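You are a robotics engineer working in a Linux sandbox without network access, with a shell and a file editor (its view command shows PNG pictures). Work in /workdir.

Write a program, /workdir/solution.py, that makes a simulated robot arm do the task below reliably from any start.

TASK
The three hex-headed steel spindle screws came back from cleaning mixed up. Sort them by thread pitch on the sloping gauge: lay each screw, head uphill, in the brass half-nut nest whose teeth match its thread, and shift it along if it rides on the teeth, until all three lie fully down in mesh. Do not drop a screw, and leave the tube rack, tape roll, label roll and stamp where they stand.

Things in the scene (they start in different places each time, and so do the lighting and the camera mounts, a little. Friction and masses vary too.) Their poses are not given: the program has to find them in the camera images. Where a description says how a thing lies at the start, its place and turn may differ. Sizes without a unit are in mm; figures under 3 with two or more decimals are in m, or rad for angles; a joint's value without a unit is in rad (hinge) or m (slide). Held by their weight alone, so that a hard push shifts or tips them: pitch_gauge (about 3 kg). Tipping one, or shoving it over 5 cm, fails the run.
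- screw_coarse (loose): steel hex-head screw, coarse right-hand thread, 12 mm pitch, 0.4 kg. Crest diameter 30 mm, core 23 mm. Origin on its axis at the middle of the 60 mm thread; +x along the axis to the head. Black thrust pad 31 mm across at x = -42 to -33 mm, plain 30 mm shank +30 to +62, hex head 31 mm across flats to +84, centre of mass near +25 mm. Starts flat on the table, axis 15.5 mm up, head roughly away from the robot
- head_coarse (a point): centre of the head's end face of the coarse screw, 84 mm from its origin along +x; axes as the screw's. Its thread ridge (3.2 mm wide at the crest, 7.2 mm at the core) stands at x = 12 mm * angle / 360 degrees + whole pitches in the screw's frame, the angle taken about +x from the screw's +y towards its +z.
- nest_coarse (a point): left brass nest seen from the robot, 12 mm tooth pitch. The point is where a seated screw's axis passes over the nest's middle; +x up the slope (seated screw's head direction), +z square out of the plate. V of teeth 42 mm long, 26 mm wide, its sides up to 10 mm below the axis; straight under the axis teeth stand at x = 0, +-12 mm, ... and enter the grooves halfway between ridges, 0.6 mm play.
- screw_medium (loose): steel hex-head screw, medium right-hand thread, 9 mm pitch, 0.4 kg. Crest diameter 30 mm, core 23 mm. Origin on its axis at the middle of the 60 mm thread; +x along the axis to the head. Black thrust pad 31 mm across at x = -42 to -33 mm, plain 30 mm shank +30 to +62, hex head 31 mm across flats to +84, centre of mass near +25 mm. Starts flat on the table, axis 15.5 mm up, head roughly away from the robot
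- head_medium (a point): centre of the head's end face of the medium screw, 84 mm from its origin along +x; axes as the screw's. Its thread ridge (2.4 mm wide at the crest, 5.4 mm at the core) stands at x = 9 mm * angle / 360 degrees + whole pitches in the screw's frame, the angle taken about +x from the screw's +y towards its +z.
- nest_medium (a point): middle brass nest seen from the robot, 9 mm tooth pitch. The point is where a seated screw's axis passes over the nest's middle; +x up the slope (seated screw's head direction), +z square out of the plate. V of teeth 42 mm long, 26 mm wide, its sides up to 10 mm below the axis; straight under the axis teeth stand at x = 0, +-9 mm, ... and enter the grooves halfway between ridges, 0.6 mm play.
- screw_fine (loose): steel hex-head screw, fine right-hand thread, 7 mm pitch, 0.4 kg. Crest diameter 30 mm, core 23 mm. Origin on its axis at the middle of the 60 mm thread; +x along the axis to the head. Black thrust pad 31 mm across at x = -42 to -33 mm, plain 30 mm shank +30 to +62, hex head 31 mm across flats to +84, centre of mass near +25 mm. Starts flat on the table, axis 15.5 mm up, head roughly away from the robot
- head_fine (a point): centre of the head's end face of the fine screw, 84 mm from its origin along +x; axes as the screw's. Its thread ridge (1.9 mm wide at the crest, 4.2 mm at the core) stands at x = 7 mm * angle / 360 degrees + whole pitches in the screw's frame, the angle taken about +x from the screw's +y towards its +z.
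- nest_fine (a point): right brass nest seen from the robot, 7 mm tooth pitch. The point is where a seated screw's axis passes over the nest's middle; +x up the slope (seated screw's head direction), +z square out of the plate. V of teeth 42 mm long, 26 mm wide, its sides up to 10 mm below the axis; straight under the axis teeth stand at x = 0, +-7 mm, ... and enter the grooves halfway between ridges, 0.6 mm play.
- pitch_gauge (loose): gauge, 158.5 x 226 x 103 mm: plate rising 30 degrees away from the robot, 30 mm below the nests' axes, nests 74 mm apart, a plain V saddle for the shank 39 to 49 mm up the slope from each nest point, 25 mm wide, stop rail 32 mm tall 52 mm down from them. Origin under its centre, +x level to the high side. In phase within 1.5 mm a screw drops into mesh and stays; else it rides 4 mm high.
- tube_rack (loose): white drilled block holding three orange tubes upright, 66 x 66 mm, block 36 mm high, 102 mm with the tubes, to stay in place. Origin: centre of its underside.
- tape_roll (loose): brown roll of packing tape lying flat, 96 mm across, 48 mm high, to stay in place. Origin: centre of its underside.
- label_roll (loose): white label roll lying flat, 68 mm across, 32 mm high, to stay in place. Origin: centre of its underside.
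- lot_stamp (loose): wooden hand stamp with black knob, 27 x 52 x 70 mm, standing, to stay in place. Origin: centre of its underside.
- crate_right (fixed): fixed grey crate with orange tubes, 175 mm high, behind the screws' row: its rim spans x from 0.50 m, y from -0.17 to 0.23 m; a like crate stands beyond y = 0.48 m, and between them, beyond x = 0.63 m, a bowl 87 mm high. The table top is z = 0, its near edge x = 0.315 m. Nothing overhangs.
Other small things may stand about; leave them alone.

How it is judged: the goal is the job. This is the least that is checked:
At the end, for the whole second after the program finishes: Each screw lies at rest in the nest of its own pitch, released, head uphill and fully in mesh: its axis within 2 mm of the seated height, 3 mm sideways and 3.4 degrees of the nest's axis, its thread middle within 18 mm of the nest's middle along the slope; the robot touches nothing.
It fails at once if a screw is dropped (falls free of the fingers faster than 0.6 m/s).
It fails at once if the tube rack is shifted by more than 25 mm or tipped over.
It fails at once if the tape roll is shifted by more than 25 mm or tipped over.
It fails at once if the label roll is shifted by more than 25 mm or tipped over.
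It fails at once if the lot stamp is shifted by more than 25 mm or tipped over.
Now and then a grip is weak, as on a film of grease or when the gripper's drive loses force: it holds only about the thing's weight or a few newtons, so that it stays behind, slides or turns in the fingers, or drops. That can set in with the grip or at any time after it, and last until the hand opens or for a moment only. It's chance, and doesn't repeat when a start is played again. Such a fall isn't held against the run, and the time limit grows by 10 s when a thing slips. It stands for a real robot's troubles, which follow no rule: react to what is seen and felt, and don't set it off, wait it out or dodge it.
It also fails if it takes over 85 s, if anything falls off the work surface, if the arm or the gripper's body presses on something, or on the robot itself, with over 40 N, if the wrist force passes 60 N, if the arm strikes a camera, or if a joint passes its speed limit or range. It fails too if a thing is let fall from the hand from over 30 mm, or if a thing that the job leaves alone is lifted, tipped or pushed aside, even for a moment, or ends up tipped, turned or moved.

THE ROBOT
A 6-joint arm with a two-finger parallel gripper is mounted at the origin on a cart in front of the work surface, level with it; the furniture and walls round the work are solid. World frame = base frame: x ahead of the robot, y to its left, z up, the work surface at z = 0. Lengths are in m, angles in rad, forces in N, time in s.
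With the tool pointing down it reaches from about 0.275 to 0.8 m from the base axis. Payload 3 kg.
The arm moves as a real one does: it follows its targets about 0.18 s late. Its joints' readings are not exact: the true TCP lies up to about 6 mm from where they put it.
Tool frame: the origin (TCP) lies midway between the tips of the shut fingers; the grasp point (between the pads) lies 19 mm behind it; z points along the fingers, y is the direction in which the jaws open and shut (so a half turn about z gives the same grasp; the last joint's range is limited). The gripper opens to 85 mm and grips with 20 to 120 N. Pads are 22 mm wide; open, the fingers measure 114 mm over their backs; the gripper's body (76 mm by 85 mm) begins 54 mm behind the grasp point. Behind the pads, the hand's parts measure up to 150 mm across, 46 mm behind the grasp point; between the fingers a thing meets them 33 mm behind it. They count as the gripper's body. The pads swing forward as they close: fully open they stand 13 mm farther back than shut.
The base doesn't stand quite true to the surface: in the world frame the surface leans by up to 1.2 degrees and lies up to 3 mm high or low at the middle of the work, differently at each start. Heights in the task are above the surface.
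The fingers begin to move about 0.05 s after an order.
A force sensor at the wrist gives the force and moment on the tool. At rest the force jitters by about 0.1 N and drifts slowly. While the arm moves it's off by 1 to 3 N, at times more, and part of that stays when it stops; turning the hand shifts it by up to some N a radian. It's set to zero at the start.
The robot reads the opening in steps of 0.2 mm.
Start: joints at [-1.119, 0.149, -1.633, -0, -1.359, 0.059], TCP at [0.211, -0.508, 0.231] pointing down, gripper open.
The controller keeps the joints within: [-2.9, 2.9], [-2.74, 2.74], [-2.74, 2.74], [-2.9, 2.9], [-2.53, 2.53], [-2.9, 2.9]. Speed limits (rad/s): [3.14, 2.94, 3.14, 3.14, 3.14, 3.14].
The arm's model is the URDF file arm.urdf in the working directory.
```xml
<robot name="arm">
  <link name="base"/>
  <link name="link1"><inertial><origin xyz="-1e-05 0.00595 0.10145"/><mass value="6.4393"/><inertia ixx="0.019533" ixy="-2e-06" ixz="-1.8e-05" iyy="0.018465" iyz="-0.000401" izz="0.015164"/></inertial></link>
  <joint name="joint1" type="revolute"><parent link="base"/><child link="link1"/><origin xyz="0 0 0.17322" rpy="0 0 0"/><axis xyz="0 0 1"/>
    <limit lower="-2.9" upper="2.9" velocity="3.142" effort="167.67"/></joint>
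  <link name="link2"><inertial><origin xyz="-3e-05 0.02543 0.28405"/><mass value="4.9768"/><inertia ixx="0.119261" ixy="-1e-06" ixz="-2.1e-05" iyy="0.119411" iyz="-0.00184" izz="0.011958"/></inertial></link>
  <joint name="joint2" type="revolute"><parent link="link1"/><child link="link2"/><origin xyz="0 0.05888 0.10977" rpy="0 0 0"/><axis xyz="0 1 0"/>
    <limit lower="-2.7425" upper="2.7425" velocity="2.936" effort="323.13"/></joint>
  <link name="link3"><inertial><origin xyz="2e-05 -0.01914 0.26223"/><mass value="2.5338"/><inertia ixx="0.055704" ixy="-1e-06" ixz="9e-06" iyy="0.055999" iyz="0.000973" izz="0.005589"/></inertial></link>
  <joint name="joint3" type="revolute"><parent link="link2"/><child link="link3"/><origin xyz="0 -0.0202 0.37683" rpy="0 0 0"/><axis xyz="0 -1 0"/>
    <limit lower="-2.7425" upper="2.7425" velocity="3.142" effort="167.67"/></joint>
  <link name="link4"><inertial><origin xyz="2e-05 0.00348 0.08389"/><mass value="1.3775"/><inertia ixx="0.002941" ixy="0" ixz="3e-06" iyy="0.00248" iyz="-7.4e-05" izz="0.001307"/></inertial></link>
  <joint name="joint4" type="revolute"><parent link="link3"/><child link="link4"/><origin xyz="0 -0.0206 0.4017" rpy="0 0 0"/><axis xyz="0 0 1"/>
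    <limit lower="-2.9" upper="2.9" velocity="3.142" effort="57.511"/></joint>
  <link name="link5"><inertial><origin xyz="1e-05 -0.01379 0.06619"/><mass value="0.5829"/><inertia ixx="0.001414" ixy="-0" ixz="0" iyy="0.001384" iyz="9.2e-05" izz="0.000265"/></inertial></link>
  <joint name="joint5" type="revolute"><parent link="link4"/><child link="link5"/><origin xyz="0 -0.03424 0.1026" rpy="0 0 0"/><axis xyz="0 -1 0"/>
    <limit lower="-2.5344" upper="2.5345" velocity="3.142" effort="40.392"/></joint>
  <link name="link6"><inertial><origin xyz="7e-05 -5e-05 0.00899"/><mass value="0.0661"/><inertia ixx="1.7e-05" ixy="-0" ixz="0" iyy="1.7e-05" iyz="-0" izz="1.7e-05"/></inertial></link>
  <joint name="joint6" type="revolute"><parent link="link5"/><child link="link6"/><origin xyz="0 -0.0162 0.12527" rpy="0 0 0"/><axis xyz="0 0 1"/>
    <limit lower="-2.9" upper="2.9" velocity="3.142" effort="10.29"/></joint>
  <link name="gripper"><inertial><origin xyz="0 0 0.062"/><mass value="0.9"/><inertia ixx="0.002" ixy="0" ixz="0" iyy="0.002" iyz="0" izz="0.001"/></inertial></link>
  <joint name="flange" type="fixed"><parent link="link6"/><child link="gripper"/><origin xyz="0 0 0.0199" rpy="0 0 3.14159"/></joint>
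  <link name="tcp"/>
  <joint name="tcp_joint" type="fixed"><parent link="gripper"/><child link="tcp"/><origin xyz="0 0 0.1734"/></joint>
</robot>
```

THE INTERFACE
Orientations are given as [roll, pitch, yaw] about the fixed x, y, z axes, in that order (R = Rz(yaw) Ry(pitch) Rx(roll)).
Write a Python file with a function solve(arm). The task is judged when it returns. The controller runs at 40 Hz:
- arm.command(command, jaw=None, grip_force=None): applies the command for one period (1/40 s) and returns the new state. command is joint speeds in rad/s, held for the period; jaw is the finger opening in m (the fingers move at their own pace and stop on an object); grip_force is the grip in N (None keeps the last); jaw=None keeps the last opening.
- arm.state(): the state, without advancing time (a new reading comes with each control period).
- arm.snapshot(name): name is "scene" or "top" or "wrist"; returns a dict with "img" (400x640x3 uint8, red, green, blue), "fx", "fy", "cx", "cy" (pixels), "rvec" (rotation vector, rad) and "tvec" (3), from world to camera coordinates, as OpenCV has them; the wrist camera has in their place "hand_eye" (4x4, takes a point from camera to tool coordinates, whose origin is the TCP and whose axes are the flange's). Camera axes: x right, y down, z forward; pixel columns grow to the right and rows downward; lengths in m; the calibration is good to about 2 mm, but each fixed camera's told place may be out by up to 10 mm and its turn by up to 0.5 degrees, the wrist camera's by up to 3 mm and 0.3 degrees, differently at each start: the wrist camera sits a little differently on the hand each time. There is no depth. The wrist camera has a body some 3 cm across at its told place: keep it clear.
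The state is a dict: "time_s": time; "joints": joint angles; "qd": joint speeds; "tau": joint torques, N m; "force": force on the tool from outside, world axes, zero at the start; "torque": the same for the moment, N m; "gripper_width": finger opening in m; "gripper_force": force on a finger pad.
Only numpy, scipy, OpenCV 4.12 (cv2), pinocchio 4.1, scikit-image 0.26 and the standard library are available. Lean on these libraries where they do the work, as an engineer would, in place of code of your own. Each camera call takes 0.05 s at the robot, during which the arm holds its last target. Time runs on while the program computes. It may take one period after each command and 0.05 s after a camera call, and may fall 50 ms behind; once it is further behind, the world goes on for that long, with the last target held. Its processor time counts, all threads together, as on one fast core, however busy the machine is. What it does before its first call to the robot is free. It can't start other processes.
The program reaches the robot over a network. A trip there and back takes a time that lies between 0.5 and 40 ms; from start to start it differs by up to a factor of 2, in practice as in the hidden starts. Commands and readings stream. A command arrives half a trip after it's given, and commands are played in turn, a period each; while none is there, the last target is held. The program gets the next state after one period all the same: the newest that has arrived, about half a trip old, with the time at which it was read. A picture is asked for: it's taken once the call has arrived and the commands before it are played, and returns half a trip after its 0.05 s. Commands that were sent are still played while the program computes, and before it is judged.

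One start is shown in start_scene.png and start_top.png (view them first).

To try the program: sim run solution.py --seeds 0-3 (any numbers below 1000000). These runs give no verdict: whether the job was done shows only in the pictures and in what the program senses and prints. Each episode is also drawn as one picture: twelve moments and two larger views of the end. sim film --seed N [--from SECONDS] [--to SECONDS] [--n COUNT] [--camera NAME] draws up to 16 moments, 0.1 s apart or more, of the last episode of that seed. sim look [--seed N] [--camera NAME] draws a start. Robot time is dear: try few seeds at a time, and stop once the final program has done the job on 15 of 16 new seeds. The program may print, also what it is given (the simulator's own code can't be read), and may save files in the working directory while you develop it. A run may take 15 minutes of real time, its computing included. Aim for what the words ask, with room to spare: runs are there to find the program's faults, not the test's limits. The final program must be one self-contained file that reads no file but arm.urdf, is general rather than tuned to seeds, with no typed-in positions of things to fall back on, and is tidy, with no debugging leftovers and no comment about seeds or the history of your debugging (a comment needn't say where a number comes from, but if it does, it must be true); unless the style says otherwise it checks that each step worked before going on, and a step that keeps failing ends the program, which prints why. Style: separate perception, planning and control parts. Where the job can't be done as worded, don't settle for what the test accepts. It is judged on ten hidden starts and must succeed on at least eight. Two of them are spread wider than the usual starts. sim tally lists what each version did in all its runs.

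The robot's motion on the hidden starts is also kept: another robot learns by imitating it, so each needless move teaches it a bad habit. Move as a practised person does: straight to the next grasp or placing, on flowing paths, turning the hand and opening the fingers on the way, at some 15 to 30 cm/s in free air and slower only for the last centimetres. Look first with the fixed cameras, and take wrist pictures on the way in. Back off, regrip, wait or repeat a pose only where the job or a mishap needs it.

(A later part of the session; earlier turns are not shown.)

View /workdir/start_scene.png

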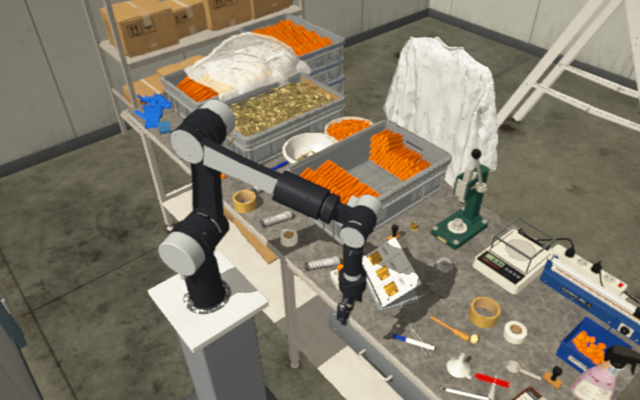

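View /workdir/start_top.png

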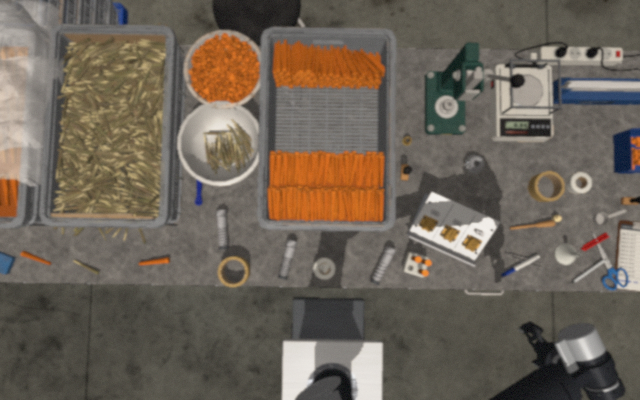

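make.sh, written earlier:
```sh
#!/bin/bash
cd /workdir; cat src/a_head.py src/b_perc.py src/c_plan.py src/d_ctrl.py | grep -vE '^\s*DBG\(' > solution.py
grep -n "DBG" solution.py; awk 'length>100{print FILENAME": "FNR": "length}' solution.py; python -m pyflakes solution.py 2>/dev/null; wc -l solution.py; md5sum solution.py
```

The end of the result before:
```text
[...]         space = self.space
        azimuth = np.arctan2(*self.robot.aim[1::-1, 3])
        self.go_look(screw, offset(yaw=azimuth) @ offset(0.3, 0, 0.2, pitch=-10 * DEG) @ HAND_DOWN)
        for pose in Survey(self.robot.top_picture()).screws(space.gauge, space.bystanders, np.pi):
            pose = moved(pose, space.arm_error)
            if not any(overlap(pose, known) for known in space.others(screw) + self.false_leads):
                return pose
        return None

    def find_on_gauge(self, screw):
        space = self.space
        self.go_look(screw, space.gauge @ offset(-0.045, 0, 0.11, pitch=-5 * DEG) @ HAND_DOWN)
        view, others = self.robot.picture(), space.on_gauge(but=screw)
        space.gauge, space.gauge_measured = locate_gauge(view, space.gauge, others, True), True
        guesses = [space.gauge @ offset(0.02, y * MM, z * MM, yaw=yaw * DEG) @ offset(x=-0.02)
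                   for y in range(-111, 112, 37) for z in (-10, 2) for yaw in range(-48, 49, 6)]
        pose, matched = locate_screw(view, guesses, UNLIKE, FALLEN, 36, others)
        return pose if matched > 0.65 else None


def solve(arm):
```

```bash
cd /workdir && cat dev/make.sh && sed -n 1,420p solution.py
```

```bash
cd /workdir && sed -n 420,860p solution.py
```

```bash
cd /workdir && sed -n 860,1230p solution.py
```

```bash
cd /workdir && sed -n 1230,1570p solution.py; sim tally | tail -40
```

```text
#!/bin/bash
cd /workdir; cat src/a_head.py src/b_perc.py src/c_plan.py src/d_ctrl.py | grep -vE '^\s*DBG\(' > solution.py
grep -n "DBG" solution.py; awk 'length>100{print FILENAME": "FNR": "length}' solution.py; python -m pyflakes solution.py 2>/dev/null; wc -l solution.py; md5sum solution.py
"""Sort three spindle screws by thread pitch into the half-nut nests of a sloping gauge.

The top camera gives rough places. The wrist camera measures each screw, its pitch and the
phase of its thread on the way in, and then the held screw against the gauge, so that the screw
is lowered in phase with the teeth. The wrist force tells when it is down, and a picture on the
way out checks that it lies in mesh.

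Frames: a screw's x runs along its axis to the head, and z stands square on a flat of the head.
The gauge's frame is that of its middle nest. The tool's x points to the camera's side, which
is kept over the screw's head.
"""
import contextlib
import functools
import itertools
from collections import deque
from dataclasses import dataclass

import cv2
import numpy as np
import pinocchio as pin
from scipy.interpolate import CubicHermiteSpline, CubicSpline
from scipy.spatial.transform import Rotation

cv2.setNumThreads(1)

MM = 1e-3
DEG = np.pi / 180

NEST_Y = {12 * MM: 74 * MM, 9 * MM: 0.0, 7 * MM: -74 * MM}   # pitch -> place across the gauge
GAUGE_SLOPE = 30 * DEG
NEST_HEIGHT = 70 * MM        # of the nest points above the table
AXIS_HEIGHT = 15.5 * MM      # of a screw that lies on the table
TABLE_EDGE = 0.315
# The fixed things: two crates, as boxes from one corner to the other, and the bowl between them.
CRATES = np.array([((0.498, -0.17, 0), (1.1, 0.23, 0.175)), ((0.498, 0.48, 0), (1.1, 0.88, 0.175))])
BOWL = (0.755, 0.355, 0.125, 0.087)      # x, y, radius, height
RIM_UNDERSIDE = 0.11         # below this height the crates' walls stand back from their rims
WALL_INSET = 14 * MM


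class Failure(Exception):
    """A step did not work."""


def frame(rotation=np.eye(3), origin=(0, 0, 0)):
    pose = np.eye(4)
    pose[:3, :3], pose[:3, 3] = rotation, origin
    return pose


def offset(x=0.0, y=0.0, z=0.0, roll=0.0, pitch=0.0, yaw=0.0):
    return frame(pin.rpy.rpyToMatrix(roll, pitch, yaw), (x, y, z))


def inverse(pose):
    return frame(pose[:3, :3].T, -pose[:3, :3].T @ pose[:3, 3])


def apply(pose, points):
    return np.asarray(points) @ pose[:3, :3].T + pose[:3, 3]


def moved(pose, shift):
    return frame(pose[:3, :3], pose[:3, 3] + shift)


def heading(pose):
    return np.arctan2(pose[1, 0], pose[0, 0])


def wrap(value, period):
    return (value + period / 2) % period - period / 2


def middle(screw):
    """The point halfway between a screw's ends."""
    return apply(screw, (21 * MM, 0, 0))


def apart(screw, other):
    """The distance between two poses of a screw, seen from above."""
    return np.linalg.norm((middle(screw) - middle(other))[:2])


def overlap(screw, other):
    """Whether two poses are too close to be those of two screws."""
    local = apply(inverse(other), middle(screw))
    return np.hypot(max(abs(local[0] - 21 * MM) - 60 * MM, 0), local[1]) < 27 * MM


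def pad_place(opening):
    """How far, in mm, a pad's tip stands from the hand's middle and behind the TCP."""
    gap = opening / MM / 2
    return gap, 61 - np.sqrt(61 ** 2 - (gap - 5) ** 2)


def hand_parts(opening):
    """The corners of the hand's convex parts, in the tool frame, for a finger opening."""
    gap, swing = pad_place(opening)
    # Rows: half thickness, distance from the middle, distance behind the TCP.
    finger = ([(11, gap, swing), (11, gap + 7.5, swing), (11, gap, swing + 38),
               (11, gap + 7.5, swing + 38)],
              [(7, gap + 7.5, swing + 8), (7, gap + 14.5, swing + 12), (14, gap + 16, swing + 38),
               (14, gap + 7.5, swing + 45)],
              [(19.5, gap + 1, swing + 42), (14, gap + 32.5, swing + 50), (14, gap / 2 + 51, 80),
               (14, 69, 105), (19.5, 10, 100)])
    parts = [[(x * face, y * side, -back) for x, y, back in part for face in (-1, 1)]
             for part in finger for side in (-1, 1)]
    parts.append([(x * face, y, -back) for x, back in ((15, 73), (28, 100))
                  for face in (-1, 1) for y in (-30, 30)])
    return [np.array(part) * MM for part in parts]


# ======================================================================================
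# Perception
# ======================================================================================

class View:
    """A picture together with the pose of the camera that took it."""

    def __init__(self, shot, tool=None, opening=None, misplacement=np.zeros(3)):
        """`tool` and `opening` are the hand's, for a wrist picture. `misplacement` is the error
        of the camera's told place: in the tool frame for the wrist camera, else in the world's."""
        picture = np.ascontiguousarray(shot["img"])
        self.rgb = cv2.GaussianBlur(picture.astype(np.float32), (3, 3), 0.6)
        # Steel is bluer than the table top, and by the same amount in light and in shade.
        logs = cv2.LUT(picture, np.log(np.arange(256, dtype=np.float32) + 8))
        blueness = cv2.transform(logs, np.array([[-0.8, -0.2, 1]]))
        self.blueness = cv2.GaussianBlur(blueness, (7, 7), 1.2)
        self.focal = np.array([shot["fx"], shot["fy"]])
        self.centre = np.array([shot["cx"], shot["cy"]])
        self.tool, self.opening = tool, opening
        if tool is None:
            rotation = cv2.Rodrigues(np.asarray(shot["rvec"], float))[0]
            self.pose = moved(inverse(frame(rotation, np.ravel(shot["tvec"]))), -misplacement)
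        else:
            self.pose = tool @ moved(np.asarray(shot["hand_eye"]), -misplacement)
        self.from_world = inverse(self.pose)

    def project(self, points):
        local = apply(self.from_world, points)
        return local[..., :2] / local[..., 2:] * self.focal + self.centre

    @staticmethod
    def sample(image, pixels):
        """The image's values at a two-dimensional array of pixel positions."""
        return cv2.remap(image, pixels.astype(np.float32), None, cv2.INTER_LINEAR,
                         borderMode=cv2.BORDER_REPLICATE)

    def rectify(self, image, plane, xs, ys):
        """The image laid on the xy plane of a frame: rows run along xs, columns along ys."""
        grid = np.c_[plane[:3, 1] * (ys[1] - ys[0]), plane[:3, 0] * (xs[1] - xs[0]),
                     apply(plane, (xs[0], ys[0], 0)) - self.pose[:3, 3]]
        lens = np.diag([*self.focal, 1.0])
        lens[:2, 2] = self.centre
        return cv2.warpPerspective(image, lens @ self.from_world[:3, :3] @ grid, (len(ys), len(xs)),
                                   flags=cv2.INTER_LINEAR | cv2.WARP_INVERSE_MAP,
                                   borderMode=cv2.BORDER_REPLICATE)

    def hidden(self, points, screws=()):
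        """Which points are out of a wrist picture, or behind the hand or one of the screws."""
        box = np.array(list(itertools.product((-44, 86), (-17, 17), (-12, 12)))) * MM
        solids = [apply(self.tool, part) for part in hand_parts(self.opening)]
        mask = np.ones(self.rgb.shape[:2], np.uint8)
        mask[3:-3, 3:-3] = 0
        for solid in solids + [apply(screw, box) for screw in screws]:
            cv2.fillConvexPoly(mask, cv2.convexHull(self.project(solid).astype(np.int32)), 1)
        cells = np.clip(self.project(points), 0, np.array(mask.shape[::-1]) - 1).astype(int)
        return mask[cells[..., 1], cells[..., 0]] > 0


# ---- Rough places -------------------------------------------------------------------

def screw_likeness(grey, blue, step):
    """For each cell of a rectified picture, how well a screw with its origin there and its axis
    down the rows explains it: a bright, bluish bar that ends in a black pad. At most 1."""
    def cells(mm):
        return round(mm * MM / step)

    def mean(image, length, width):
        return cv2.blur(image, (cells(width) // 2 * 2 + 1, cells(length) // 2 * 2 + 1))

    def at(image, x, y=0):
        return np.roll(image, (-cells(x), -cells(y)), (0, 1))

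    side, across, tint = mean(grey, 12, 2), mean(grey, 2, 18), mean(blue, 104, 8)
    ridge = np.tanh((mean(grey, 12, 12) - np.maximum(at(side, 0, 20), at(side, 0, -20))) / 0.25)
    pad = at(across, -39)
    return (0.5 * at(mean(ridge, 104, 0), 26)
            + 0.15 * np.tanh((at(tint, 26) - (at(tint, 26, 24) + at(tint, 26, -24)) / 2) / 0.03)
            + 0.15 * np.tanh((at(across, -26) - pad) / 0.5)
            + 0.1 * np.tanh((at(across, -51) - pad) / 0.2)
            + 0.1 * np.tanh((at(across, 77) - at(across, 92)) / 0.3))


class Survey:
    """What the top camera shows: the gauge, the things that stand about, and screws."""

    STEP = 4 * MM

    def __init__(self, view):
        self.view = view
        self.xs, self.ys = np.arange(0.26, 0.74, self.STEP), np.arange(-0.64, 0.56, self.STEP)
        self.grid = np.stack(np.meshgrid(self.xs, self.ys, indexing="ij"), -1).astype(np.float32)
        self.red, self.green, self.blue = cv2.split(view.rgb + 8)
        warmth = (self.red - self.blue) / (self.red + self.blue)
        self.warmth = warmth - np.median(self._level(warmth, 0)[self.on_open_table(self.grid)])

    def _level(self, image, height):
        return self.view.rectify(image.astype(np.float32), offset(z=height), self.xs, self.ys)

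    def _ring_mean(self, image, inner_mm, outer_mm):
        n = int(outer_mm * MM / self.STEP) + 1
        radius = np.hypot(*np.mgrid[-n:n + 1, -n:n + 1]) * self.STEP / MM
        ring = ((radius >= inner_mm) & (radius <= outer_mm)).astype(np.float32)
        return cv2.filter2D(image, -1, ring / ring.sum())

    @staticmethod
    def on_open_table(points):
        """Whether points lie in the working strip, clear of the fixed things and their rims."""
        x, y = points[..., 0], points[..., 1]
        free = (x > TABLE_EDGE) & (x < 0.66) & (y > -0.5) & (y < 0.56)
        free &= np.hypot(x - BOWL[0], y - BOWL[1]) > BOWL[2] + 20 * MM
        for (near, right, _), (_, left, _) in CRATES:
            free &= ~((x > near - 10 * MM) & (y > right - 25 * MM) & (y < left))
        return free

    @staticmethod
    def off_gauge(points, gauge):
        local = (points[..., :2] - gauge[:2, 3]) @ offset(yaw=heading(gauge))[:2, :2]
        return (np.abs(local[..., 0] - 25 * MM) > 95 * MM) | (np.abs(local[..., 1]) > 130 * MM)

    def gauge(self):
        """The gauge's pose, from three patches of brass in a row."""
        redness = (self.red - self.green) / (self.red + self.green)
        brass = self._level((self.warmth > 0.2) & (redness < 0.22), NEST_HEIGHT - 15 * MM)
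        patch = self._ring_mean(brass, 0, 20) - self._ring_mean(brass, 34, 42)
        peaks = (patch > 0.35) & (patch >= cv2.dilate(patch, np.ones((9, 9), np.uint8)))
        centres = (self._ring_mean(self.grid * brass[..., None], 0, 32)[peaks]
                   / self._ring_mean(brass, 0, 32)[peaks][:, None])
        centres = centres[centres[:, 1] < CRATES[0, 0, 1]]

        def misfit(row):
            right, middle, left = row
            return (abs(np.linalg.norm(left - right) - 148 * MM)
                    + np.linalg.norm(left + right - 2 * middle))

        row = min(itertools.combinations(sorted(centres, key=lambda c: c[1]), 3),
                  key=misfit, default=None)
        if row is None or misfit(row) > 25 * MM:
            raise Failure("the top camera does not show the gauge's three nests")
        across = (row[2] - row[0]).astype(float)
        yaw = np.arctan2(-across[0], across[1])
        level = moved(offset(yaw=yaw), (*np.mean(row, 0), NEST_HEIGHT))
        return level @ offset(x=-10 * MM, pitch=-GAUGE_SLOPE)

    def bystanders(self, gauge):
        """Tape roll, tube rack and label roll as upright cylinders: x, y, radius, height."""
        zone = self.on_open_table(self.grid) & self.off_gauge(self.grid, gauge)
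        zone &= (self.grid[..., 0] < 0.58) & (self.grid[..., 1] > -0.45)

        def take(score):
            best = self.grid.reshape(-1, 2)[np.argmax(np.where(zone, score, -np.inf))]
            zone[np.linalg.norm(self.grid - best, axis=-1) < 65 * MM] = False
            return best

        brown = np.clip(self._level(self.warmth, 48 * MM), -0.05, 0.3)
        tape = take(self._ring_mean(brown, 39, 47) - self._ring_mean(brown, 53, 60))
        block = self._level(np.log(self.red), 36 * MM)
        tubes = self._ring_mean(self._level(self.warmth > 0.3, 70 * MM), 0, 36)
        rack = take(np.tanh((self._ring_mean(block, 15, 34) - self._ring_mean(block, 48, 56)) / 0.7)
                    * np.tanh(tubes / 0.1))
        white = self._level(np.log(self.blue), 32 * MM)
        label = take(self._ring_mean(white, 22, 32) - self._ring_mean(white, 38, 46))
        return np.array([(*tape, 48 * MM, 48 * MM), (*label, 34 * MM, 32 * MM),
                         (*rack, 46 * MM, 36 * MM), (*rack, 33 * MM, 102 * MM)])

    def _screw_peaks(self, grey, yaw):
        plane = offset(0.48, 0.03, AXIS_HEIGHT, yaw=yaw)
        reach = np.abs(plane[:2, :2]) @ (0.19, 0.53)
        xs = np.arange(-reach[0] - 55 * MM, reach[0] + 96 * MM, self.STEP)
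        ys = np.arange(-reach[1] - 28 * MM, reach[1] + 28 * MM, self.STEP)
        score = screw_likeness(self.view.rectify(grey, plane, xs, ys),
                               self.view.rectify(self.view.blueness, plane, xs, ys), self.STEP)
        peaks = (score > 0.45) & (score >= cv2.dilate(score, np.ones((7, 7), np.uint8)))
        return [(score[i, j], plane @ offset(xs[i], ys[j])) for i, j in zip(*np.nonzero(peaks))]

    def _refined(self, pose):
        """The pose fitted to the screw's outline, with the pad at the darker end."""
        edges = screw_edges(apply(inverse(pose), self.view.pose[:3, 3]), BLUER, rough=True)
        pose, _ = fit_edges(self.view, pose, edges, ON_THE_TABLE, (3, 2, 2))
        ends = self.view.project(apply(pose, [[(-37 * MM, 0, 10 * MM), (79 * MM, 0, 10 * MM)]]))
        pad, head = self.view.sample(self.green, ends)[0]
        return pose @ offset(x=42 * MM, yaw=np.pi) if pad > 1.2 * head else pose

    def screws(self, gauge, bystanders, widest_turn):
        """The poses of the screw-like things on the table, the likeliest first."""
        grey = np.log(np.minimum(np.minimum(self.red, self.green), self.blue))
        yaws = np.linspace(-widest_turn, widest_turn, round(2 * widest_turn / (7 * DEG)) + 1)
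        peaks = [peak for yaw in yaws for peak in self._screw_peaks(grey, yaw)]
        poses = []
        for _, pose in sorted(peaks, key=lambda peak: -peak[0]):
            spot = middle(pose)
            if (self.on_open_table(spot) and self.off_gauge(spot, gauge)
                    and np.all(np.hypot(*(bystanders[:, :2] - spot[:2]).T) > bystanders[:, 2])
                    and not any(overlap(pose, other) for other in poses)):
                poses.append(pose)
        return map(self._refined, poses)


# ---- Exact poses from edges ---------------------------------------------------------
# A row of an edge model holds a point, the edge's direction there, the direction out of the
# shape, and how the inside differs from the outside.

# The first four kinds differ in colour as CONTRAST says. UNLIKE differs in any way. So does
# SMOOTH, but has no edges just inside. BLUER differs in blueness alone.
BRIGHTER, DARKER, BRASSIER, GREYER, UNLIKE, SMOOTH, BLUER = range(7)
CONTRAST = np.array([[1 / 3] * 3, [-1 / 3] * 3, [1, 0, -1], [-1, 0, 1]] + [[0] * 3] * 3, np.float32)
BLUE_GAIN = 5                # puts steps in blueness on the scale of steps in brightness

# How far a guess at a pose may be out, along and about its own axes.
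FIXED = 0.01 * DEG
ON_THE_TABLE = [4 * MM, 4 * MM, 0.1 * MM, FIXED, FIXED, 4 * DEG]
FROM_THE_TOP = [5 * MM, 5 * MM, 10 * MM, FIXED, 0.5 * DEG, 3 * DEG]
SEEN_BEFORE = [3 * MM, 3 * MM, 2 * MM, FIXED, 0.3 * DEG, 1 * DEG]
IN_THE_HAND = [3 * MM, 1.5 * MM, 0.3 * MM, 0.5 * DEG, 0.2 * DEG, 0.3 * DEG]
ON_THE_GAUGE = [4 * MM, 2 * MM, 0.3 * MM, 2 * DEG, 0.2 * DEG, 2 * DEG]
FALLEN = [6 * MM, 4 * MM, 3 * MM, 5 * DEG, 2 * DEG, 3 * DEG]


def edge_line(start_mm, end_mm, outward, count, kind):
    start, end = np.multiply(start_mm, MM), np.multiply(end_mm, MM)
    rows = np.empty((count, 10))
    rows[:, :3] = start + ((np.arange(count) + 0.5) / count)[:, None] * (end - start)
    rows[:, 3:] = (*(end - start) / np.linalg.norm(end - start), *outward, kind)
    return rows


def edge_disc(centre_mm, radius_mm, kind):
    angle = np.arange(10) * np.pi / 5
    outward = np.c_[np.cos(angle), np.sin(angle), np.zeros(10)]
    return np.c_[(centre_mm + radius_mm * outward) * MM, np.cross((0, 0, 1), outward), outward,
                 np.full(10, kind)]


def gauge_edges():
    """The plate's rim, its two scribed lines and four bolts; the nests' flanges and bolts."""
    rows = [edge_line((97.6, -108, -30), (97.6, 108, -30), (1, 0, 0), 54, BRIGHTER)]
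    for side in (-1, 1):
        rim = side * 112.15
        rows.append(edge_line((-35, rim, -30), (95, rim, -30), (0, side, 0), 24, BRIGHTER))
        rows += [edge_disc((x, side * 102.8, -27.8), 4.3, DARKER) for x in (-25.7, 64.9)]
        for other in (-1, 1):
            line = side * 37 + other * 0.7
            rows.append(edge_line((-30, line, -30), (90, line, -30), (0, other, 0), 14, DARKER))
    for nest, side in itertools.product(np.array(list(NEST_Y.values())) / MM, (-1, 1)):
        rim = nest + side * 24.4
        rows.append(edge_line((-20, rim, -26.3), (20, rim, -26.3), (0, side, 0), 6, BRASSIER))
        for end in (-1, 1):
            rows.append(edge_disc((end * 13.95, nest + side * 19.55, -23), 3.9, GREYER))
            rows.append(edge_line((end * 21, nest + side * 17, -26.3), (end * 21, rim, -26.3),
                                  (end, 0, 0), 4, BRASSIER))
    return np.vstack(rows)


GAUGE_EDGES = gauge_edges()
CRATE_EDGES = np.vstack([edge_line((500, -130, 175), (500, 190, 175), (-1, 0, 0), 40, BLUER),
                         edge_line((540, 229, 175), (900, 229, 175), (0, 1, 0), 30, BLUER),
                         edge_line((540, -169, 175), (900, -169, 175), (0, -1, 0), 30, BLUER)])


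def pad_edges(opening):
    """The outline of the black rubber on the fingers, in the tool frame."""
    gap, swing = pad_place(opening)
    rows = []
    for side in (-1, 1):
        face, back, tip = side * gap, side * (gap + 1.4), -swing
        rows += [edge_line((-8, face, tip), (8, face, tip), (0, 0, 1), 16, DARKER),
                 edge_line((-11, face, tip - 3), (-11, face, tip - 20), (-1, 0, 0), 10, DARKER),
                 edge_line((11, back, tip - 4), (11, back, tip - 32), (0, side, 0), 10, DARKER)]
    return np.vstack(rows)


def silhouette_angles(eye, radius):
    """The angles about a screw's axis (from y towards z) at which a cylinder's outline lies."""
    spread = np.arccos(radius / np.hypot(eye[1], eye[2]))
    return np.arctan2(eye[2], eye[1]) + np.array([-spread, spread])


def screw_edges(eye, kind, rough=False):
    """The outline of shank, head and pad as seen from `eye`, a point in the screw's frame.
    The rough model adds the thread as a plain cylinder."""
    def ring(x, radius, angle):
        return np.array([x, radius * np.cos(angle), radius * np.sin(angle)])

    def rim(x, radius, rim_kind):
        arc = facing + np.linspace(-1.1, 1.1, 6)
        return [edge_line(ring(x, radius, a), ring(x, radius, b), (-1, 0, 0), 3, rim_kind)
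                for a, b in zip(arc, arc[1:])]

    def head_rim(x, radius, outward, side):
        shown = side * np.cos(corners + np.pi / 6 - facing)
        return [edge_line(ring(x, radius, corner), ring(x, radius, corner + np.pi / 3),
                          (outward, 0, 0), round(8 * share), kind)
                for corner, share in zip(corners, shown) if share > 0.3]

    facing, corners = np.arctan2(eye[2], eye[1]), np.arange(6) * np.pi / 3
    sides = SMOOTH if kind == UNLIKE else kind
    cylinders = [(33, 60, 14.75, 12), (-41, -34, 15.1, 4)]
    rows = rim(-41.7, 14.2, kind if kind == BLUER else DARKER)
    rows += head_rim(83.35, 17.4, 1, np.sign(84 * MM - eye[0]))
    if kind == UNLIKE:
        rows += head_rim(63.8, 16.6, -1, 1)
    if rough:
        cylinders.append((-28, 28, 14, 12))
        rows += rim(-31, 13.5, BRIGHTER)
    for start, end, radius, count in cylinders:
        rows += [edge_line(ring(start, radius, angle), ring(end, radius, angle), ring(0, 1, angle),
                           count, sides) for angle in silhouette_angles(eye, radius * MM)]
    for angle in silhouette_angles(eye, 17.9 * MM):
```

```text
    for angle in silhouette_angles(eye, 17.9 * MM):
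        corner = corners[np.argmax(np.cos(corners - angle))]
        rows.append(edge_line(ring(65, 17.6, corner), ring(81, 17.6, corner), ring(0, 1, angle),
                              7, sides))
    return np.vstack(rows)


def project_edges(view, pose, edges):
    """The pixels of a model's points and their outward normals in the picture."""
    points = apply(pose, edges[:, :3])
    pixels = view.project(points)
    along = view.project(points + 1e-4 * edges[:, 3:6] @ pose[:3, :3].T) - pixels
    outward = view.project(points + 1e-4 * edges[:, 6:9] @ pose[:3, :3].T) - pixels
    normals = along[:, ::-1] * (1, -1) / np.linalg.norm(along, axis=1, keepdims=True)
    return pixels, normals * np.where(np.sum(normals * outward, axis=1) < 0, -1, 1)[:, None]


def acquire(view, guesses, edges, span):
    """Slide each guess across the line of sight, by up to `span` pixels, to where the picture
    has most of the model's edges. Returns (share of edges found, pose) for each, best first."""
    half, n = cv2.resize(view.rgb, None, fx=0.5, fy=0.5, interpolation=cv2.INTER_AREA), span // 2
    scale = 1 / (cv2.blur(cv2.transform(half, CONTRAST[:1]), (5, 5)) + 15)
    blue = cv2.resize(view.blueness, half.shape[1::-1], interpolation=cv2.INTER_AREA)
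    colour_slopes, blue_slopes = ([cv2.Sobel(image, -1, dx, 1 - dx, ksize=1) for dx in (1, 0)]
                                  for image in (half, blue))

    @functools.cache
    def support(kind, sector):
        angle = sector * np.pi / 6
        across, down = blue_slopes if kind == BLUER else colour_slopes
        change = cv2.addWeighted(across, -np.cos(angle), down, -np.sin(angle), 0)
        if kind == BLUER:
            strength = BLUE_GAIN * change
        elif kind in (UNLIKE, SMOOTH):
            strength = scale * cv2.sqrt(cv2.transform(change * change, CONTRAST[:1]))
        else:
            strength = scale * cv2.transform(change, CONTRAST[kind:kind + 1])
        return np.pad(cv2.blur(np.clip(strength / 0.25, 0, 1), (2, 2), anchor=(0, 0)), n)

    results, last = [], np.array(half.shape[1::-1]) - 1
    for guess in guesses:
        pixels, normals = project_edges(view, guess, edges)
        cells = np.clip((pixels - 0.5) // 2, 0, last).astype(int)
        sectors = np.rint(np.arctan2(normals[:, 1], normals[:, 0]) / (np.pi / 6)).astype(int)
        sectors %= np.where(np.isin(edges[:, 9], (UNLIKE, SMOOTH)), 6, 12)
        votes = np.zeros((2 * n + 1, 2 * n + 1), np.float32)
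        for (u, v), kind, sector in zip(cells.tolist(), edges[:, 9].astype(int).tolist(),
                                        sectors.tolist()):
            votes += support(kind, sector)[v:v + 2 * n + 1, u:u + 2 * n + 1]
        _, most, _, best = cv2.minMaxLoc(votes)
        depth = apply(view.from_world @ guess, edges[:, :3].mean(0))[2]
        shift = view.pose[:3, :2] @ (2 * (np.array(best) - n) / view.focal * depth)
        results.append((most / len(edges), moved(guess, shift)))
    return sorted(results, key=lambda result: -result[0])


def fit_edges(view, pose, edges, spread, reaches):
    """Refine a pose until the model's edges lie on the picture's. `spread` is how far the first
    guess may be out, along and about its own axes; `reaches` are the search widths of the
    rounds, in pixels. Returns the pose and the share of the edge points that were matched."""
    if len(edges) < 20:
        return pose, 0.0
    prior, total = np.diag(np.asarray(spread) ** -2.0), np.zeros(6)
    rows, kinds = np.arange(len(edges)), edges[:, 9].astype(int)
    for reach in reaches:
        pixels, normals = project_edges(view, pose, edges)
        offsets = np.arange(-reach - 1, reach + 1.1, 0.5)
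        across = pixels[:, None] + offsets[:, None] * normals[:, None]
        colours = view.sample(view.rgb, across)
        change, offsets = colours[:, :-2] - colours[:, 2:], offsets[1:-1]
        strength = np.where(np.isin(kinds, (UNLIKE, SMOOTH))[:, None],
                            np.sqrt(change ** 2 @ CONTRAST[BRIGHTER]),
                            np.einsum("nkc,nc->nk", change, CONTRAST[kinds]))
        strength /= colours.reshape(len(edges), -1).mean(1, keepdims=True) + 15
        if SMOOTH in kinds:
            # The first edge from within is the outline; shadows and lines lie beyond it.
            inner = np.maximum.accumulate(np.pad(strength, ((0, 0), (4, 0)))[:, :-4], axis=1)
            strength *= np.where((kinds == SMOOTH)[:, None], 1 / (1 + (inner / 0.1) ** 4), 1)
        if BLUER in kinds:
            along = normals[:, None, ::-1] * (2.5, -2.5)
            blue = np.mean([view.sample(view.blueness, across + k * along) for k in (-1, 0, 1)], 0)
            strength += (kinds == BLUER)[:, None] * BLUE_GAIN * (blue[:, :-2] - blue[:, 2:])
        peak = 1 + np.argmax(strength[:, 1:-1] * np.exp(-0.5 * (offsets[1:-1] / reach) ** 2), 1)
        before, top, after = (strength[rows, peak + k] for k in (-1, 0, 1))
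        gap = offsets[peak] + 0.25 * np.clip(
            (before - after) / np.minimum(before - 2 * top + after, -1e-6), -2, 2)
        seen = np.clip(top / 0.04 - 0.8, 0, 1)

        to_camera = view.from_world @ pose
        local = apply(to_camera, edges[:, :3])
        slope = normals * view.focal / local[:, 2:]
        slope = np.c_[slope, -np.sum(slope * local[:, :2], 1) / local[:, 2]] @ to_camera[:3, :3]
        jacobian = np.c_[slope, np.cross(edges[:, :3], slope)]
        step, residual = np.zeros(6), gap
        for scale in (reach / 2, reach / 3, reach / 4):
            weighted = jacobian.T * (seen / (1 + (residual / scale) ** 2))
            step = np.linalg.solve(weighted @ jacobian + prior, weighted @ gap - prior @ total)
            residual = gap - jacobian @ step
        total += step
        pose = pose @ frame(pin.exp3(step[3:]), step[:3])
    tolerance = np.maximum(1.2, 0.62 * MM * view.focal[0] / local[:, 2])
    return pose, np.mean((seen > 0.5) & (np.abs(residual) < tolerance))


def misplacement(view, edges, spread):
    """The error of a camera's told place, from edges whose true place is known."""
    pose, matched = fit_edges(view, np.eye(4), edges, [*spread, FIXED, FIXED, FIXED], (7, 5, 3, 2))
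    return pose[:3, 3] if matched > 0.6 else np.zeros(3)


def unhidden(view, pose, edges, screws=()):
    return edges[~view.hidden(apply(pose, edges[:, :3]), screws)]


def locate_gauge(view, guess, screws, rough=False):
    """The gauge's pose in a wrist picture in which `screws` may cover parts of it."""
    if rough:
        edges = unhidden(view, guess, GAUGE_EDGES[::2], screws)
        if len(edges):
            guess = acquire(view, [guess @ offset(z=z * MM) for z in (-6, 0, 6)], edges, 32)[0][1]
        guess, _ = fit_edges(view, guess, unhidden(view, guess, GAUGE_EDGES[::2], screws),
                             [10 * MM] * 3 + [1.5 * DEG] * 3, (8, 6, 4))
    edges = unhidden(view, guess, GAUGE_EDGES, screws)
    pose, matched = fit_edges(view, guess, edges, [3 * MM] * 3 + [0.4 * DEG] * 3, (6, 3, 2))
    if matched < 0.4:
        raise Failure("the wrist picture does not match the gauge")
    return pose


def locate_screw(view, guesses, kind, spread, span=0, avoid=()):
    """A screw's pose in a wrist picture, and the share of its outline that matches. With a
    `span` it is first looked for that many pixels round the guesses, but not at those to `avoid`."""
    def model(pose, rough=False):
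        eye = apply(inverse(pose), view.pose[:3, 3])
        return unhidden(view, pose, screw_edges(eye, kind, rough))

    best, most = guesses[0], 0.0
    if span:
        edges = model(guesses[len(guesses) // 2], rough=True)
        found = acquire(view, guesses, edges, span) if len(edges) else []
        guesses = [pose for _, pose in found if not any(overlap(pose, o) for o in avoid)][:3]
    for guess in guesses:
        pose, matched = fit_edges(view, guess, model(guess), spread, (6, 4, 3, 2))
        if matched > most:
            best, most = pose, matched
        if matched > 0.8:
            break
    return best, most


def locate_held(view, held):
    """The pose of a gripped screw in the tool frame, or None if it has turned out of `held`."""
    for kind in (UNLIKE, BLUER):
        pose, matched = locate_screw(view, [view.tool @ held], kind, IN_THE_HAND, 24)
        if matched > 0.68:
            return inverse(view.tool) @ pose
    return None


def thread_waves(view, screw):
    """Per pitch, the wave of that period in the outline of the screw's thread: a complex number
    whose size is its share of the outline's variation and whose angle is the thread's phase."""
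    eye = apply(inverse(screw), view.pose[:3, 3])
    xs, radii = np.arange(-26, 27, 0.5) * MM, np.arange(12.5, 15.1, 0.5)[:, None, None] * MM
    angles = silhouette_angles(eye, 14 * MM)[:, None]
    points = apply(screw, np.stack(np.broadcast_arrays(xs, radii * np.cos(angles),
                                                       radii * np.sin(angles)), -1))
    band = np.mean([view.sample(view.blueness, pixels) for pixels in view.project(points)], axis=0)
    window = np.sqrt(np.hanning(len(xs))) * ~view.hidden(points[-1])
    outline = np.clip(band - cv2.blur(band, (25, 1)), -0.05, 0.05) * window
    size = np.sqrt(np.mean(outline ** 2)) + 1e-9
    return {pitch: np.mean(outline * np.exp(1j * (2 * np.pi * xs / pitch - angles))) / size
            for pitch in NEST_Y}


def lies_in_mesh(view, nest, screw):
    """Whether a screw lies square in a nest with its grooves over the teeth, going by where its
    head is or else by where its ridges are seen. At rest it leans downhill against the teeth."""
    lie = inverse(nest) @ screw.pose
    wave = thread_waves(view, nest)[screw.pitch]
    ridges_out = screw.pitch * wrap(np.angle(wave) / (2 * np.pi) + 0.25, 1)
    square = np.all(np.abs(lie[:3, 3]) < (9 * MM, 2.5 * MM, 2.5 * MM)) and lie[0, 0] > np.cos(3 * DEG)
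    return square and (-1.4 * MM < screw.out_of_phase(lie) < 0.8 * MM
                       or abs(wave) > 0.2 and -1.6 * MM < ridges_out < 0)


# ======================================================================================
# Planning
# ======================================================================================

FREE_SPEED = 0.28            # m/s
ACCELERATION = 0.8           # m/s^2, along the path and across it
JOINT_SPEED = 2.1            # rad/s
JOINT_RANGE = np.array([2.9, 2.74, 2.74, 2.9, 2.53, 2.9]) - 0.03
TURN_LENGTH = 0.15           # m of path that a turn of the hand by 1 rad counts as
SCREW_WIDTH = 30 * MM
RELEASE_OPENING = 44 * MM
HAND_DOWN = offset(roll=np.pi)
UP = np.array([0, 0, 1.0])


class Kinematics:
    def __init__(self):
        self.model = pin.buildModelFromUrdf("arm.urdf")
        self.data = self.model.createData()
        self.tcp = self.model.getFrameId("tcp")

    def forward(self, joints):
        pin.framesForwardKinematics(self.model, self.data, joints)
        return self.data.oMf[self.tcp].homogeneous

    def inverse(self, pose, joints):
        """The joint angles for a tool pose that lie nearest to the given ones."""
        for _ in range(60):
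            now = self.forward(joints)
            error = np.concatenate([pose[:3, 3] - now[:3, 3],
                                    pin.log3(pose[:3, :3] @ now[:3, :3].T)])
            if error @ error < 1e-9:
                return joints
            jacobian = pin.computeFrameJacobian(self.model, self.data, joints, self.tcp,
                                                pin.LOCAL_WORLD_ALIGNED)
            step = np.linalg.solve(jacobian.T @ jacobian + 1e-6 * np.eye(6), jacobian.T @ error)
            joints = joints + step * min(1, 0.3 / np.abs(step).max())
        raise Failure(f"the arm cannot reach {np.round(pose[:3, 3], 3)}")

    def follow(self, poses, joints):
        """The joint angles along closely spaced poses, starting from the given ones."""
        path = [self.inverse(poses[0], joints)]
        for pose in poses[1:]:
            path.append(self.inverse(pose, 2 * path[-1] - path[max(len(path) - 2, 0)]))
        if np.any(np.abs(path) > JOINT_RANGE):
            raise Failure("the way leads out of a joint's range")
        return np.array(path)

    def strain(self, pose, above):
        """The cost of coming down to a tool pose by way of the pose `above`: none if the wrist
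        stays well bent, infinite if it would straighten or a joint would leave its range."""
        start = poses_at(upright(coordinates(moved(above, 0.03 * UP))[None]))[0]
        azimuth = np.arctan2(pose[1, 3], pose[0, 3])
        guess = np.array([azimuth, 0, -2, 0, -1, wrap(azimuth - heading(pose), 2 * np.pi)])
        try:
            path = self.follow(smooth_path(start, [Waypoint(above), Waypoint(pose)], 0.02)[1], guess)
        except Failure:
            return np.inf
        bend, twist = -path[:, 4].max(), np.abs(path[:, 3]).max()
        if bend < 0.1:
            return np.inf
        return (max(0.3 - bend, 0) / 0.08) ** 2 + (max(twist - 1.6, 0) / 0.3) ** 2


@dataclass
class Waypoint:
    pose: np.ndarray
    speed: float = FREE_SPEED    # on the way to it
    rounding: float = 0.08       # how far before and after it the path may leave the corner


def coordinates(pose):
    """Place and angles of the tool as six numbers in which straight lines make good paths."""
    angles = pin.rpy.matrixToRpy((pose @ HAND_DOWN)[:3, :3])
    azimuth = np.arctan2(pose[1, 3], pose[0, 3])
    angles[2] = azimuth + wrap(angles[2] - azimuth, 2 * np.pi)
    return np.r_[pose[:3, 3], angles * TURN_LENGTH]


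def upright(points):
    """Rows of such coordinates, with the hand leaning back little enough to bend the wrist."""
    points[:, 4] = np.maximum(points[:, 4], -22 * DEG * TURN_LENGTH)
    return points


def poses_at(points):
    """The tool poses for rows of such coordinates."""
    poses = np.tile(np.eye(4), (len(points), 1, 1))
    poses[:, :3, :3] = Rotation.from_euler("xyz", points[:, 3:] / TURN_LENGTH).as_matrix()
    poses[:, :3, 3] = points[:, :3]
    return poses @ HAND_DOWN


def smooth_path(start, waypoints, spacing):
    """Distances along straight legs with rounded corners, and the pose and speed limit at each."""
    corners = np.array([coordinates(start)] + [coordinates(w.pose) for w in waypoints])
    legs = np.diff(corners, axis=0)
    lengths = np.linalg.norm(legs, axis=1) + 1e-9
    points, speeds, t = [corners[:1]], [[waypoints[0].speed]], np.linspace(0, 1, 13)[:, None]
    for i, (here, following) in enumerate(zip(waypoints, waypoints[1:])):
        corner = corners[i + 1]
        cut_in = min(here.rounding, lengths[i] * (0.5 if i else 0.999))
        cut_out = min(here.rounding, lengths[i + 1] * 0.5)
        points.append(corner - (1 - t) ** 2 * legs[i] * cut_in / lengths[i]
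                      + t ** 2 * legs[i + 1] * cut_out / lengths[i + 1])
        speeds.append(np.linspace(here.speed, following.speed, len(t)))
    points, speeds = np.vstack(points + [corners[-1:]]), np.hstack(speeds + [waypoints[-1].speed])
    covered = np.r_[0, np.cumsum(np.linalg.norm(np.diff(points, axis=0), axis=1) + 1e-9)]
    stations = np.linspace(0, covered[-1], max(12, int(covered[-1] / spacing)))
    points = np.column_stack([np.interp(stations, covered, column) for column in points.T])
    return stations, poses_at(points), np.interp(stations, covered, speeds)


class Trajectory:
    """Joint targets in time along a smooth path, from a given speed down to a halt."""

    def __init__(self, kinematics, joints, speed, waypoints):
        start = kinematics.forward(joints)
        span = np.linalg.norm(waypoints[-1].pose[:3, 3] - start[:3, 3])
        stations, poses, limit = smooth_path(start, waypoints, np.clip(span / 30, 1 * MM, 10 * MM))
        self.length = stations[-1]
        self.joints = CubicSpline(stations, kinematics.follow(poses, joints))
        step = stations[1]
        bend = np.linalg.norm(np.gradient(np.gradient(poses[:, :3, 3], step, axis=0), step, axis=0),
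                              axis=1)
        speeds = np.min([limit, np.sqrt(1.5 * ACCELERATION / (bend + 1e-6)),
                         JOINT_SPEED / (np.abs(self.joints(stations, 1)).max(1) + 1e-6)], axis=0)
        gain = 2 * ACCELERATION * stations
        squares = np.maximum(speeds ** 2, speed ** 2 - gain)
        squares[0], squares[-1] = speed ** 2, 0
        squares = np.minimum.accumulate(squares - gain) + gain
        squares = np.minimum.accumulate((squares + gain)[::-1])[::-1] - gain
        speeds = np.sqrt(np.maximum(squares, 0))
        times = np.r_[0, np.cumsum(2 * step / (speeds[1:] + speeds[:-1]))]
        self.duration, self.progress = times[-1], CubicHermiteSpline(times, stations, speeds)


@functools.cache
def hand_points(opening):
    """Points on the outside of hand and wrist, in the tool frame, for a finger opening."""
    sections = (30, 43, 85), (39, 43, 103), (39, 43, 130), (43, 43, 160), (43, 43, 195), (52, 52, 235)
    body = [(thickness * np.cos(angle), width * np.sin(angle), -back)
            for angle in np.arange(12) * np.pi / 6 for thickness, width, back in sections]
    return np.vstack(hand_parts(opening) + [np.array(body) * MM])


def box_distance(points, low, high):
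    outside = np.maximum(low - points, points - high)
    return np.linalg.norm(np.maximum(outside, 0), axis=-1) + np.minimum(outside.max(-1), 0)


@dataclass(eq=False)
class Screw:
    pose: np.ndarray         # where it lies; while it is carried, where it lay or is about to lie
    on_gauge: bool = False
    lost: bool = False       # it has to be looked for
    held: np.ndarray = None  # its pose in the tool frame while it is gripped
    pitch: float = None
    ridge: float = None      # x at which the ridge crosses the screw's +y side

    def level(self, hand_roll=0.0):
        """The roll about its axis that the held screw has when the hand has the given one."""
        up = self.held[:3, :3].T @ (0, 0, -1)
        return hand_roll + np.arctan2(up[1], up[2])

    def out_of_phase(self, lie):
        """How far uphill of mesh the screw is, given its pose in its nest's frame. Teeth stand
        under the axis at whole pitches; grooves lie over them if the ridge passes the top there."""
        turn = np.arctan2(lie[2, 1], lie[2, 2])
        ridge_on_top = lie[0, 3] + self.ridge + self.pitch * (np.pi / 2 - turn) / (2 * np.pi)
        return wrap(ridge_on_top, self.pitch)


@dataclass
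class Grasp:
    along: float             # where on the screw's axis
    lean: float              # of the hand towards the screw's tip
    roll: float              # of the hand about the screw's axis
    depth: float             # of the finger tips beyond the axis
    opening: float

    @property
    def on_shank(self):
        """Only a grip on the shank is firm and true enough to seat the screw with."""
        return 25 * MM < self.along < 50 * MM

    @functools.cached_property
    def tool(self):
        """The tool's pose in the frame of a screw whose z is square to what it lies on."""
        return (offset(x=self.along, roll=self.roll) @ offset(pitch=-self.lean) @ HAND_DOWN
                @ offset(z=self.depth))

    def way_in(self, distance):
        """The hand comes in over the screw's tip, so the camera sees all of the thread."""
        back = offset(roll=self.roll) @ offset(pitch=-min(self.lean + 14 * DEG, 40 * DEG))
        return moved(self.tool, back[:3, 2] * distance)


def grasp_choices():
    """(cost, grasp), from the most natural one to the most awkward."""
    choices = []
    for along, lean, roll, opening in itertools.product(
            (35, 41, 30, 10, -14, 76), (3, 8, 12, 16, 20, 26, 32), range(-24, 25, 4), (46, 40)):
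        tilt = np.sin(abs(roll) * DEG)
        lowest_corner = 11 * np.sin(lean * DEG) + max((opening / 2 + 7.5) * tilt - 2, 21.5 * tilt)
        depth = min(8, (13 - lowest_corner) / np.cos(lean * DEG) / np.cos(roll * DEG))
        grasp = Grasp(along * MM, lean * DEG, roll * DEG, depth * MM, opening * MM)
        if depth >= 4 and (along < 62 or opening > 42):
            place = ((along - 35) / 5) ** 2 if grasp.on_shank else 16 + abs(along - 25) / 20
            choices.append((place + ((lean - 8) / 6) ** 2 + (roll / 9) ** 2 + (46 - opening) / 4
                            + ((8 - depth) / 3) ** 2, grasp))
    return sorted(choices, key=lambda choice: choice[0])


class Workspace:
    """Where everything is believed to be, and the grasps and routes that keep clear of it."""

    GRASPS = grasp_choices()
    ROOM = 14 * MM           # kept round the hand where there is that much
    LEAST_ROOM = 3 * MM

    def __init__(self, kinematics, camera, gauge, bystanders, screws):
        self.kinematics, self.camera = kinematics, camera
        self.gauge, self.bystanders, self.screws = gauge, bystanders, screws
        self.table = 0.0
        self.arm_error = np.zeros(3)     # from where the top camera sees a thing to where the arm does
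        self.gauge_measured = False

    def nest(self, pitch):
        return self.gauge @ offset(y=NEST_Y[pitch])

    def register(self, screw, pose):
        """Take over the measured pose of a screw that the top camera had found. What that
        camera got wrong about it, it got wrong about all else that only it has seen."""
        shift = pose[:3, 3] - screw.pose[:3, 3]
        for other in self.screws:
            if other.pitch is None:
                other.pose = moved(other.pose, shift)
        if not self.gauge_measured:
            self.gauge = moved(self.gauge, shift)
        self.bystanders[:, :2] += shift[:2]
        self.arm_error += shift
        self.table += shift[2]
        screw.pose = pose

    def others(self, screw):
        return [other.pose for other in self.screws if other is not screw]

    def on_gauge(self, but):
        return [other.pose for other in self.screws if other.on_gauge and other is not but]

    def resting(self, screw):
        """The screw's frame, rolled so that its z stands square to what it lies on."""
        up = screw.pose[:3, :3].T @ (self.gauge[:3, 2] if screw.on_gauge else (0, 0, 1))
        return screw.pose @ offset(roll=np.arctan2(-up[1], up[2]))
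```

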